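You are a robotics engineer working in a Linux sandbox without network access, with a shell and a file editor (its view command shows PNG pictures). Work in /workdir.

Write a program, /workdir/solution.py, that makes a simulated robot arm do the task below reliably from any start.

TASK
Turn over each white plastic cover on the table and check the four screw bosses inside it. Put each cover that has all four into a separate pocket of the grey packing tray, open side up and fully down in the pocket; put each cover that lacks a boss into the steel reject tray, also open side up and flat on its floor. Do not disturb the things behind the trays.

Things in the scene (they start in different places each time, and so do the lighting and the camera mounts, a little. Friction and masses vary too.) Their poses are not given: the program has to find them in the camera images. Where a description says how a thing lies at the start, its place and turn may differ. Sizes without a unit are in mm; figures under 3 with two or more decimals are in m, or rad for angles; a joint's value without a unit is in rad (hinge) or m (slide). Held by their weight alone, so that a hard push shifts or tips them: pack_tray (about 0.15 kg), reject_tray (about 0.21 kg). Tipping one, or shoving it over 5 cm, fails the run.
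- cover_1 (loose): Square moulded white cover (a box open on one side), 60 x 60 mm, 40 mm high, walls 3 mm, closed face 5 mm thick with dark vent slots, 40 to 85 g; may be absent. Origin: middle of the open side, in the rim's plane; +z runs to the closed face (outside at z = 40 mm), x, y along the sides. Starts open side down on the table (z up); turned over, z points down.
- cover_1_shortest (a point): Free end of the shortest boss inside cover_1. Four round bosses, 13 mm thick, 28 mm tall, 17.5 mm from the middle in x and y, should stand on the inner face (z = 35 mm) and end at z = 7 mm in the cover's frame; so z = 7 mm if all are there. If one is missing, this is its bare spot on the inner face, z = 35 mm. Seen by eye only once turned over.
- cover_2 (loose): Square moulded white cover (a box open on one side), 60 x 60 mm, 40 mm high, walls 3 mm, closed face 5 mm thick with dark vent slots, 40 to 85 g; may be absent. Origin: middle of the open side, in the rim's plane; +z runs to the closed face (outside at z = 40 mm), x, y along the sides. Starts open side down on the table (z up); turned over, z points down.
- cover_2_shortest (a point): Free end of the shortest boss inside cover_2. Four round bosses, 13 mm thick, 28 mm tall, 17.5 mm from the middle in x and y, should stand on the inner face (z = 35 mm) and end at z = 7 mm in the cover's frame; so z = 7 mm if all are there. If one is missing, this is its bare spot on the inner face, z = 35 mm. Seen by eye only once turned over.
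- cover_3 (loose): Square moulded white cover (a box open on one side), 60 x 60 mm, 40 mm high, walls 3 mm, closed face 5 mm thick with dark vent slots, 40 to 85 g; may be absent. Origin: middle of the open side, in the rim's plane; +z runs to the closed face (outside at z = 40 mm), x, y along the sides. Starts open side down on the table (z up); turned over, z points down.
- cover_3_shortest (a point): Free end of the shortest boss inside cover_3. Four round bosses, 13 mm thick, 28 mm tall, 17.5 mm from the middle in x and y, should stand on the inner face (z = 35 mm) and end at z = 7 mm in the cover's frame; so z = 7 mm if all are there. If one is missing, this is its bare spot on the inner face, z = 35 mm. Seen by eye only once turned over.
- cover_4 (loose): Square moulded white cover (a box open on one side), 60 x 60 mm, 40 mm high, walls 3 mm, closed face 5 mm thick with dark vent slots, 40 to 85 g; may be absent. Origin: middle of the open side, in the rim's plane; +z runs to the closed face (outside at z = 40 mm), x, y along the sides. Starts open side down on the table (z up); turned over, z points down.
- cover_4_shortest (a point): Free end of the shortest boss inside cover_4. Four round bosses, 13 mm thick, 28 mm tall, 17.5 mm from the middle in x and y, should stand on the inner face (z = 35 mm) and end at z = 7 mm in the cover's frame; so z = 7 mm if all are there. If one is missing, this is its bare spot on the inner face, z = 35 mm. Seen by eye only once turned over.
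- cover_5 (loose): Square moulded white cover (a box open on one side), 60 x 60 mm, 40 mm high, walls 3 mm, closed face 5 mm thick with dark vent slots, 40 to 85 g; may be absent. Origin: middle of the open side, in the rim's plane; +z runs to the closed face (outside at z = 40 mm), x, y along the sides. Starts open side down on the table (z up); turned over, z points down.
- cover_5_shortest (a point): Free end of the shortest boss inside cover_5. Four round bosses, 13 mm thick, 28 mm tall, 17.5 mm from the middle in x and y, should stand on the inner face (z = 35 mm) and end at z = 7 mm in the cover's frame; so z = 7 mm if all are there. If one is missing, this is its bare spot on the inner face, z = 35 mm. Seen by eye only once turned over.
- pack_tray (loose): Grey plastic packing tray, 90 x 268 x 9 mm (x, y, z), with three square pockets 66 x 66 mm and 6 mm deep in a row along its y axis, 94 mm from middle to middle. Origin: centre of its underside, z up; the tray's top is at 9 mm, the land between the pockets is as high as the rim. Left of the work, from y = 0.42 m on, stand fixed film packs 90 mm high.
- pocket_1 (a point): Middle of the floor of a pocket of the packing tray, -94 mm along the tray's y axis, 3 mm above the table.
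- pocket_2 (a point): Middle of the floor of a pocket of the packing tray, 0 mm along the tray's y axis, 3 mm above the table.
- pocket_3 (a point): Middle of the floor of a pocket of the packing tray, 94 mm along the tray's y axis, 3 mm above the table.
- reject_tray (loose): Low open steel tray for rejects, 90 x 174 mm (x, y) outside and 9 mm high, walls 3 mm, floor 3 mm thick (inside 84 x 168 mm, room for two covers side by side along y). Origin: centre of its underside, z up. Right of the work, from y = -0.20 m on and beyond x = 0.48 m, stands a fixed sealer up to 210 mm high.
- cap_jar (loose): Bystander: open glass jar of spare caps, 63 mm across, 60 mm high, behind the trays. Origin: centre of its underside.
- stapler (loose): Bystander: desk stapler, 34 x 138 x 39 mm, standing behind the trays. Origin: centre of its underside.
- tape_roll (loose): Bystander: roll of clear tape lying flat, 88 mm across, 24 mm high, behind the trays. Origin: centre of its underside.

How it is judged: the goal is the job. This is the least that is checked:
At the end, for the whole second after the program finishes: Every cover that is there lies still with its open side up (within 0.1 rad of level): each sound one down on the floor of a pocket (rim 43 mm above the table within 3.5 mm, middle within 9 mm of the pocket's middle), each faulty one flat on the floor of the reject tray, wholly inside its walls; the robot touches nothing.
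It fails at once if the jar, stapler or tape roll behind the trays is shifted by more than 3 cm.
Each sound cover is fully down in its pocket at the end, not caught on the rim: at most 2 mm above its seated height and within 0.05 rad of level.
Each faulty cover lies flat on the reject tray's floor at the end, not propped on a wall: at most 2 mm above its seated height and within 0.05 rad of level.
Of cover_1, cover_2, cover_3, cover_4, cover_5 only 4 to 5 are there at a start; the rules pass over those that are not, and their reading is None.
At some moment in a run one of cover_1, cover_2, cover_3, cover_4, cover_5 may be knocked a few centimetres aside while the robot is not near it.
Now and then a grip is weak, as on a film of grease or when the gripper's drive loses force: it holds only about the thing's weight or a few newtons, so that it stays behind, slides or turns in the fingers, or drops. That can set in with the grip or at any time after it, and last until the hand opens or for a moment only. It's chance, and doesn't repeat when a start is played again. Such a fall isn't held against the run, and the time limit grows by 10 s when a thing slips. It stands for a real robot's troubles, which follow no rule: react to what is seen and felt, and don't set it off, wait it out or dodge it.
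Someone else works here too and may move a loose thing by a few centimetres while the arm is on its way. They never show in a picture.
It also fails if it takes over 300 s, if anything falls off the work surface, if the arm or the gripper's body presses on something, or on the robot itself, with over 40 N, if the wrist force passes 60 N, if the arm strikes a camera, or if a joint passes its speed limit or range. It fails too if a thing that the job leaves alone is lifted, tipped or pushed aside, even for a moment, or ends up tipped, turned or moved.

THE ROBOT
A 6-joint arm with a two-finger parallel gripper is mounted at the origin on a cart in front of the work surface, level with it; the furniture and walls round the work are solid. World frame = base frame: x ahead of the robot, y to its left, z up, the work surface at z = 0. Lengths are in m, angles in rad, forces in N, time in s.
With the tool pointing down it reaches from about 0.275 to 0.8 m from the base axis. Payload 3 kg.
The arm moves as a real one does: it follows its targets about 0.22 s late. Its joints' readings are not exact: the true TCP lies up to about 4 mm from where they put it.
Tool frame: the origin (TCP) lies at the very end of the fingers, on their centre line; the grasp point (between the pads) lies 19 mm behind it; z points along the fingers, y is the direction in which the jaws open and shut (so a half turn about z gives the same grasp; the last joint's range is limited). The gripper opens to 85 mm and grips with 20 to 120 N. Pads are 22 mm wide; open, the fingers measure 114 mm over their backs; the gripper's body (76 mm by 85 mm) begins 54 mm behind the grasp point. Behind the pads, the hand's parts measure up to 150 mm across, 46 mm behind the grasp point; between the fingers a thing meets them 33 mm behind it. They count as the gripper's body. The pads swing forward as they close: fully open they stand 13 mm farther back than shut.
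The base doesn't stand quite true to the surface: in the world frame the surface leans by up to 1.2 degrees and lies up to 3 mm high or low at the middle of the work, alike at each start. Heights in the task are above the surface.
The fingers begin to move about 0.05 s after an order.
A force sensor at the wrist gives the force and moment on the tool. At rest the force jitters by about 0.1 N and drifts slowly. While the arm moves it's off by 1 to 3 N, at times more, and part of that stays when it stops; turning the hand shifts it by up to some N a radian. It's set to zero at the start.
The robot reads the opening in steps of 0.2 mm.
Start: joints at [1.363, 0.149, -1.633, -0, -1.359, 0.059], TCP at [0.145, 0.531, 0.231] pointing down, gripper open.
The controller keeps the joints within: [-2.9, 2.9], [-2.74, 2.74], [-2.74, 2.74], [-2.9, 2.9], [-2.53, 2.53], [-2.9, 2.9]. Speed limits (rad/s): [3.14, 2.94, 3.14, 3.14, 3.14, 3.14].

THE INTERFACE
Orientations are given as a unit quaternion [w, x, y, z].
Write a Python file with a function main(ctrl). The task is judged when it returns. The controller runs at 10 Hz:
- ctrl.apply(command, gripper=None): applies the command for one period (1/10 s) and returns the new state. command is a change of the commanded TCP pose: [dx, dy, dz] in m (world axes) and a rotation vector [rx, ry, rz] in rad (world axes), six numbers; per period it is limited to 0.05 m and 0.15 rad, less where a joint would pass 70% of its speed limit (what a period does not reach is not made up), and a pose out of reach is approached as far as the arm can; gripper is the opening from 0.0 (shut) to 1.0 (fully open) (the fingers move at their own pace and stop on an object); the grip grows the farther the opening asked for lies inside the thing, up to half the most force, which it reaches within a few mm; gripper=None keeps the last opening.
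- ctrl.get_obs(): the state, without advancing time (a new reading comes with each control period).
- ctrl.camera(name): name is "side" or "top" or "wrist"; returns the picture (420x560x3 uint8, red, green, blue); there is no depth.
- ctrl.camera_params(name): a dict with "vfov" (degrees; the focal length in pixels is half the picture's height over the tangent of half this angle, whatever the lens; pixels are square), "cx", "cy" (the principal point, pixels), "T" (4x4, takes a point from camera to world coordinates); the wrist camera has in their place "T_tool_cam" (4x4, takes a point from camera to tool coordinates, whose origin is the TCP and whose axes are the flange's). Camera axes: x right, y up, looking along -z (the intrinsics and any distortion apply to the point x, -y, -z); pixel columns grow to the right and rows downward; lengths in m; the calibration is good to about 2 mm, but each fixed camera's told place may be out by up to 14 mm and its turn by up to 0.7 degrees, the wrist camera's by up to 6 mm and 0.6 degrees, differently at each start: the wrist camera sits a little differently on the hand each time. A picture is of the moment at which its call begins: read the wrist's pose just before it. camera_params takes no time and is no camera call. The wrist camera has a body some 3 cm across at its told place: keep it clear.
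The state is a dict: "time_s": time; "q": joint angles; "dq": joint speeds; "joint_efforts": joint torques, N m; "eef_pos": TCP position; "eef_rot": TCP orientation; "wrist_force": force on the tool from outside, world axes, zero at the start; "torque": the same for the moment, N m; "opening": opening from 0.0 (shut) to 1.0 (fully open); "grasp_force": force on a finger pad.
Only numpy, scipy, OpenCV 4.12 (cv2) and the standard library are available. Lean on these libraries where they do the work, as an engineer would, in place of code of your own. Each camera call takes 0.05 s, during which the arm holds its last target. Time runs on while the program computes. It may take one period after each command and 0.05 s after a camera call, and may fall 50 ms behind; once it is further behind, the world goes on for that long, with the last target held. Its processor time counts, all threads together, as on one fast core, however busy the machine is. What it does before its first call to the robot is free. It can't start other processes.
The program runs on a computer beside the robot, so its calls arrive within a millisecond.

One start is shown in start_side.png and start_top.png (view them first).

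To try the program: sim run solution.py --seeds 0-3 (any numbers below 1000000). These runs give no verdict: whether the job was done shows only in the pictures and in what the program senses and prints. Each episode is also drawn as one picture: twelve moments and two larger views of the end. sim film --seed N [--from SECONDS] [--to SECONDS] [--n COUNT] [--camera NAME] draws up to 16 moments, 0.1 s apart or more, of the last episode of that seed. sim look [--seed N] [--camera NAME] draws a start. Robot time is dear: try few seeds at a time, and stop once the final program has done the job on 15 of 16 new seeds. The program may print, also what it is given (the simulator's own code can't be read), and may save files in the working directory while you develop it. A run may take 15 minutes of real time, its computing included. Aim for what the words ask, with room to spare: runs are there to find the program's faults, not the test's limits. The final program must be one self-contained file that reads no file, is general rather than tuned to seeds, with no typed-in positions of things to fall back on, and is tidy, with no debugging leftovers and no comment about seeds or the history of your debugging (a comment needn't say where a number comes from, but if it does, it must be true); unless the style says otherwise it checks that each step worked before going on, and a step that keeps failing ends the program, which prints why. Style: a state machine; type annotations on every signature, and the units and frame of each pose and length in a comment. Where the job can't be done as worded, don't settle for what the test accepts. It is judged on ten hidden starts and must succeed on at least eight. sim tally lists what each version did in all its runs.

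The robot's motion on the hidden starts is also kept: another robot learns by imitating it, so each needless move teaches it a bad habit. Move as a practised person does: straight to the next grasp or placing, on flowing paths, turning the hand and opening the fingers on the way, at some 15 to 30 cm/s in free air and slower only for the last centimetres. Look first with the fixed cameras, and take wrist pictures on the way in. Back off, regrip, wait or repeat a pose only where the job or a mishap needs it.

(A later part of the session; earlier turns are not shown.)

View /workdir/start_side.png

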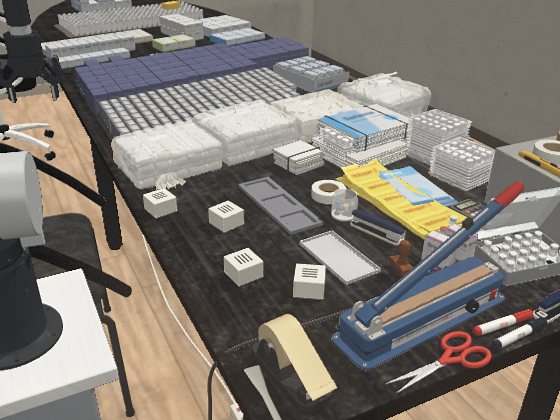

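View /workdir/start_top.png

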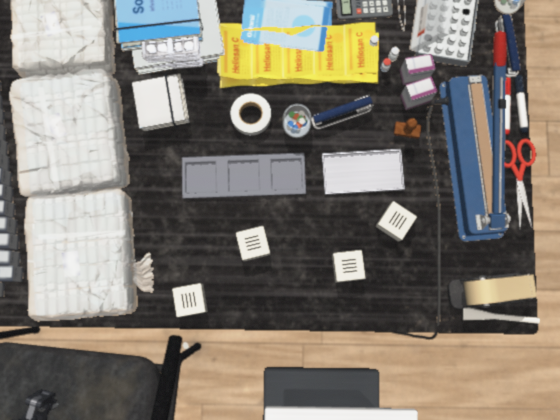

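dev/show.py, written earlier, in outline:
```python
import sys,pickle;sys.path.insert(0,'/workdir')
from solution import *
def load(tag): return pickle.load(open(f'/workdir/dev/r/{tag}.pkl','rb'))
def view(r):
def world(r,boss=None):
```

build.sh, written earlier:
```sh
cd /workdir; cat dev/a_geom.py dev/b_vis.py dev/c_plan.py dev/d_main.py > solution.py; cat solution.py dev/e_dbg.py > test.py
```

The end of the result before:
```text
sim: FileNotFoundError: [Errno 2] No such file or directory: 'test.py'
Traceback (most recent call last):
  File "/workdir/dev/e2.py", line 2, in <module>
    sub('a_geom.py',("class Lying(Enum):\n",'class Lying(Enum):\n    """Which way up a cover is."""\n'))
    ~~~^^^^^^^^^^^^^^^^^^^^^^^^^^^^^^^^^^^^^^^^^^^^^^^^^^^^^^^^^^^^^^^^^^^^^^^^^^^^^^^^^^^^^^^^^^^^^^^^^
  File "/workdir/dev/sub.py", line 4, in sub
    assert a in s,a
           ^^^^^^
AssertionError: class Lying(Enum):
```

```bash
cd /workdir/dev && cat sub.py; grep -n "class Lying" *.py
```

```text
def sub(f,*pairs):
    s=open(f).read()
    for a,b in pairs:
        assert a in s,a
        s=s.replace(a,b)
    open(f,'w').write(s)
def cut(f,a,b,new):
    s=open(f).read();i=s.index(a);j=s.index(b,i);open(f,'w').write(s[:i]+new+s[j:])
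b_vis.py:2:class Lying(Enum):
e2.py:2:sub('a_geom.py',("class Lying(Enum):\n",'class Lying(Enum):\n    """Which way up a cover is."""\n'))
lib.py:196:class Lying(Enum):
```

```bash
cd /workdir/dev && sed -i "2s/a_geom/b_vis/" e2.py && python3 e2.py && sh build.sh && cd .. && awk 'length>120' solution.py; cd /workdir; sim run test.py --seeds 20-23 2>&1 | cut -c1-220
```

```text
seed 20: ran (59.05 s, 1.1 s of it while the program computed)
  peaks (forces smoothed over 0.04 s; joint_speed as a share of its limit): {'wrist_N': 11.47, 'joint_speed': 0.48}; upsets: ['cover_1 was moved 26 mm at 3.5 s']
  printed:
       [5.0 reset part 5 held=False d=[-21.  17.   0.   0.  -0.  -2.] CLOSED_UP]
    11.8 s: placed a faulty cover
    26.1 s: placed a sound cover
    40.0 s: placed a sound cover
    54.0 s: placed a sound cover
    DONE 56.675
       False 33 [ 1 32  0] in tray mm [ 0.1 42.5 18.2] yaw 0.003 tilt 0.005 released [ 0.1 42.3 18.7] 0.001 -0.0
       True 20 [ 0  0 20] in tray mm [  0.5 -93.4  18.2] yaw 0.001 tilt 0.001 released [  0.3 -93.8  18.4] 0.002 7.0
       True 15 [ 0  0 15] in tray mm [ 0.3 93.9 18.2] yaw -0.003 tilt 0.003 released [ 0.2 94.2 18.1] 0.002 5.0
       True 16 [ 0  0 16] in tray mm [ 0.  -0.4 18.1] yaw -0.003 tilt 0.002 released [ 0.2  0.2 18.5] 0.002 -0.0
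       cpu 0.019 0.228 gaps []
       tag 3864_1526
seed 21: ran (59.4 s, 1.15 s of it while the program computed)
  peaks (forces smoothed over 0.04 s; joint_speed as a share of its limit): {'wrist_N': 17.52, 'joint_speed': 0.47}; upsets: ['cover_1 knocked at 56.2 s']
  printed:
       [4.1 reset part 5 held=True d=[  432.   339.    21. -2358.  1291.   840.] CLOSED_UP]
    4.3 s: the cover slipped out of the fingers
    15.9 s: placed a sound cover
    27.9 s: placed a sound cover
    39.6 s: placed a faulty cover
    54.3 s: placed a sound cover
       [56.5 reset part 2 held=False d=[  6.  -3.  -0.  -4.  -2. -17.] OPEN_UP]
    DONE 56.9833
       True 15 [ 0  0 15] in tray mm [ 4.  90.7 18. ] yaw -0.005 tilt 0.002 released [ 0.4 94.3 18.2] 0.002 6.0
       False 15 [ 0 15  0] in tray mm [ 0.2 42.8 18.6] yaw 0.003 tilt 0.002 released [ 0.1 42.2 18.9] 0.001 4.0
       True 15 [ 0  0 15] in tray mm [  0.4 -93.6  18.2] yaw 0.002 tilt 0.005 released [  0.2 -93.8  18.3] 0.002 6.0
       True 13 [ 0  0 13] in tray mm [-0.1  1.1 18.2] yaw 0.006 tilt 0.005 released [ 0.1  0.2 18.7] 0.0 -0.0
       cpu 0.015 0.216 gaps []
       tag 3785_1364
seed 22: ran (54.93 s, 0.72 s of it while the program computed)
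  peaks (forces smoothed over 0.04 s; joint_speed as a share of its limit): {'wrist_N': 17.14, 'joint_speed': 0.48}
  printed:
    11.7 s: placed a sound cover
    23.7 s: placed a sound cover
    35.7 s: placed a faulty cover
    50.6 s: placed a faulty cover
    DONE 52.9083
       True 14 [ 0  0 14] in tray mm [-0.2  1.1 18.2] yaw -0.0 tilt 0.001 released [ 0.   0.2 18.2] 0.001 -0.0
       True 12 [ 0  0 12] in tray mm [  0.1 -93.4  18.4] yaw -0.0 tilt 0.001 released [  0.1 -93.8  18. ] 0.001 5.0
       False 10 [ 0 10  0] in tray mm [  0.9 -40.6  18.7] yaw -0.0 tilt 0.005 released [  0.3 -41.9  18.7] 0.0 6.0
       False 30 [ 0 30  0] in tray mm [ 0.5 43.9 18.6] yaw 0.0 tilt 0.003 released [ 0.1 42.3 18.8] 0.001 3.0
       cpu 0.018 0.204 gaps []
       tag 3768_1354
seed 23: ran (73.3 s, 1.2 s of it while the program computed)
  peaks (forces smoothed over 0.04 s; joint_speed as a share of its limit): {'wrist_N': 17.28, 'joint_speed': 0.48}; upsets: ['cover_1 was moved 27 mm at 1.9 s', 'cover_4 knocked at 36.3 s']
  printed:
       [4.6 reset part 4 held=False d=[22. 17. -0.  0. -0.  6.] CLOSED_UP]
    12.1 s: placed a faulty cover
    23.6 s: placed a sound cover
    37.7 s: placed a sound cover
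       [39.8 reset part 3 held=False d=[-37. -49.  -0.  -0.  -0.  57.] CLOSED_UP]
    51.5 s: placed a faulty cover
    68.3 s: placed a sound cover
    DONE 70.85
       False 20 [ 0 20  0] in tray mm [ 0.2 42.7 18.4] yaw 0.004 tilt 0.003 released [ 0.1 42.3 18.6] 0.0 5.0
       True 17 [ 0  0 17] in tray mm [ 0.2 94.1 18. ] yaw -0.005 tilt 0.002 released [ 0.1 94.3 18.3] 0.001 0.0
       True 17 [ 0  1 16] in tray mm [ 0.3  0.3 18. ] yaw 0.001 tilt 0.004 released [ 0.1  0.3 18. ] 0.001 5.0
       False 20 [ 1 19  0] in tray mm [  0.4 -41.9  18.7] yaw 0.006 tilt 0.004 released [  0.2 -41.8  18.6] 0.001 5.0
       True 33 [ 0  0 33] in tray mm [  0.2 -93.4  18. ] yaw 0.003 tilt 0.004 released [  0.2 -93.7  18.3] 0.002 5.0
       cpu 0.02 0.256 gaps []
       tag 3619_1417
seed 20 drawn, picture: /workdir/pics/film_26_20.png
seed 21 drawn, picture: /workdir/pics/film_26_21.png
seed 22 drawn, picture: /workdir/pics/film_26_22.png
seed 23 drawn, picture: /workdir/pics/film_26_23.png
4 run
```

```bash
cd /workdir/dev && export OPENBLAS_NUM_THREADS=1 && cat > spd.py <<'E'
from show import *
REC,LOG=load(sys.argv[1])
t=np.array([l[2]['time_s'] for l in LOG]);p=np.array([l[2]['eef_pos'] for l in LOG]);R=Rotation.from_quat(np.array([l[2]['eef_rot'] for l in LOG])[:,[1,2,3,0]])
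v=np.linalg.norm(np.diff(p,axis=0),axis=1)/np.diff(t);w=(R[1:]*R[:-1].inv()).magnitude()/np.diff(t)
im=np.full((900,1600,3),255,'u1');T=t[-1]/2
for row in (0,1):
    y0=420+row*450;X=lambda s:((s-row*T)/T*1580+10)
    for k in (0,.15,.3): cv2.line(im,(0,int(y0-k*1000)),(1600,int(y0-k*1000)),(200,200,200))
    for s,c,k in((v,(0,0,255),1000),(w,(255,0,0),200),(p[1:,2],(0,150,0),1000),(np.array([l[2]['opening'] for l in LOG])[1:],(0,0,0),100)):
        cv2.polylines(im,[np.c_[X(t[1:]),y0-s*k].astype('i4')],False,c,1,cv2.LINE_AA)
    for a,b in zip(LOG,LOG[1:]):
        if a[1]!=b[1]: cv2.putText(im,b[0],(int(X(a[2]['time_s'])),y0+20),0,.4,(0,0,0))
cv2.imwrite('m.png',im);print(np.percentile(v,[10,25,50,75,90]),np.mean((v<.02)&(w<.1)))
E
python3 spd.py 3768_1354
```

View /workdir/dev/m.png

View /workdir/pics/film_26_21.png

```text
[0.005 0.009 0.05  0.104 0.154] 0.24276169265033407
```

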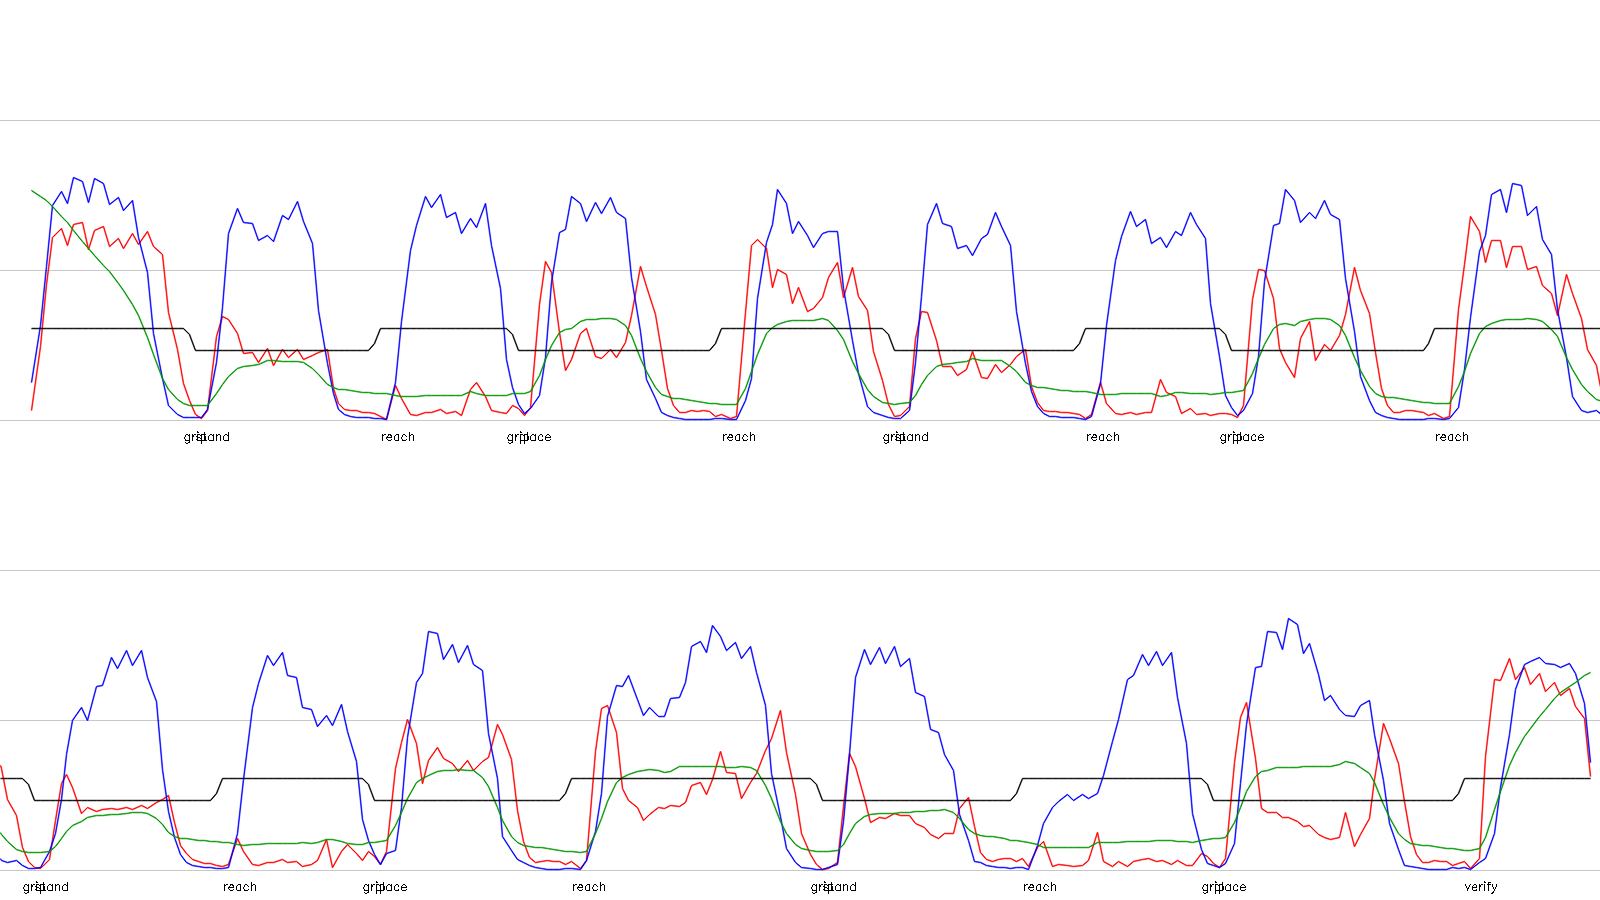

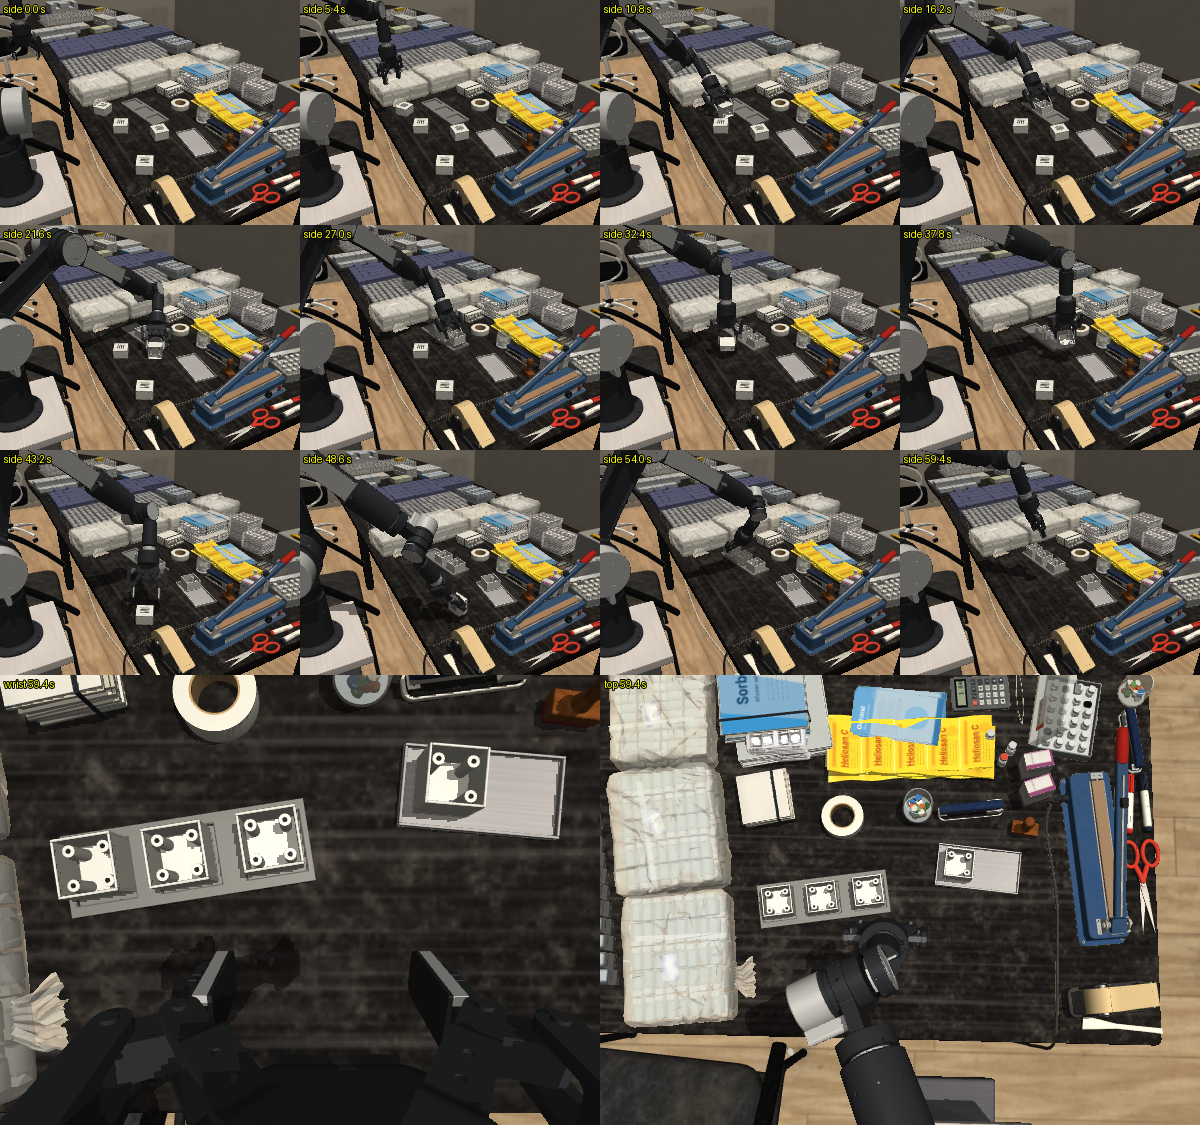

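```bash
cd /workdir && cat > dev/ends.py <<'E'
import sys,glob,cv2,numpy as np,os
ims=[]
for s in sys.argv[1:]:
    f=max(glob.glob(f'/workdir/pics/film_*_{s}.png'),key=os.path.getmtime);im=cv2.imread(f)[675:]
    a=cv2.resize(im[:280,:600],None,fx=1.5,fy=1.5,interpolation=cv2.INTER_CUBIC);b=cv2.resize(im[80:400,680:1120],(578,420),interpolation=cv2.INTER_CUBIC)
    cv2.putText(a,s,(10,410),0,1,(0,255,255),2);ims.append(np.hstack([a,b]))
cv2.imwrite('/workdir/dev/m.png',np.vstack(ims))
E
sim run solution.py --seeds 100-103 2>&1 | cut -c1-220; python3 dev/ends.py 100 101 102 103
```

View /workdir/dev/m.png

```text
seed 100: ran (81.99 s, 0.09 s of it while the program computed)
  peaks (forces smoothed over 0.04 s; joint_speed as a share of its limit): {'wrist_N': 12.22, 'joint_speed': 0.53}; upsets: ['cover_5 knocked at 8.7 s']
  printed:
    16.6 s: the cover did not go into its seat (blocked)
    18.8 s: placed a sound cover
    32.9 s: placed a sound cover
    45.9 s: placed a faulty cover
    50.2 s: the cover turned in the fingers, or its place is not free
    50.6 s: the cover slipped out of the fingers
    64.2 s: placed a sound cover
    78.3 s: placed a faulty cover
    Done at 80.6 s: 3 packed, 2 rejected.
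seed 101: ran (68.56 s, 0.16 s of it while the program computed)
  peaks (forces smoothed over 0.04 s; joint_speed as a share of its limit): {'wrist_N': 16.31, 'joint_speed': 0.47}; upsets: ['cover_2 knocked at 32.5 s']
  printed:
    11.7 s: placed a sound cover
    23.3 s: placed a sound cover
    36.9 s: placed a sound cover
    50.8 s: placed a faulty cover
    64.7 s: placed a faulty cover
    Done at 67.2 s: 3 packed, 2 rejected.
seed 102: ran (65.68 s, 0.12 s of it while the program computed)
  peaks (forces smoothed over 0.04 s; joint_speed as a share of its limit): {'wrist_N': 21.92, 'joint_speed': 0.47}; upsets: ['cover_1 was moved 26 mm at 10.1 s', 'cover_3 knocked at 11.6 s']
  printed:
    11.7 s: placed a faulty cover
    13.5 s: something moved while the hand was on its way
    23.4 s: placed a sound cover
    35.2 s: placed a faulty cover
    47.3 s: placed a sound cover
    61.7 s: placed a sound cover
    Done at 64.3 s: 3 packed, 2 rejected.
seed 103: ran (57.43 s, 0.07 s of it while the program computed)
  peaks (forces smoothed over 0.04 s; joint_speed as a share of its limit): {'wrist_N': 20.36, 'joint_speed': 0.48}; upsets: ['cover_1 was moved 18 mm at 1.9 s', 'cover_3 knocked at 25.0 s']
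  printed:
    12.0 s: placed a faulty cover
    24.3 s: placed a sound cover
    38.7 s: placed a faulty cover
    53.1 s: placed a sound cover
    Done at 56.0 s: 2 packed, 2 rejected.
seed 100 drawn, picture: /workdir/pics/film_30_100.png
seed 101 drawn, picture: /workdir/pics/film_30_101.png
seed 102 drawn, picture: /workdir/pics/film_30_102.png
seed 103 drawn, picture: /workdir/pics/film_30_103.png
4 run
```

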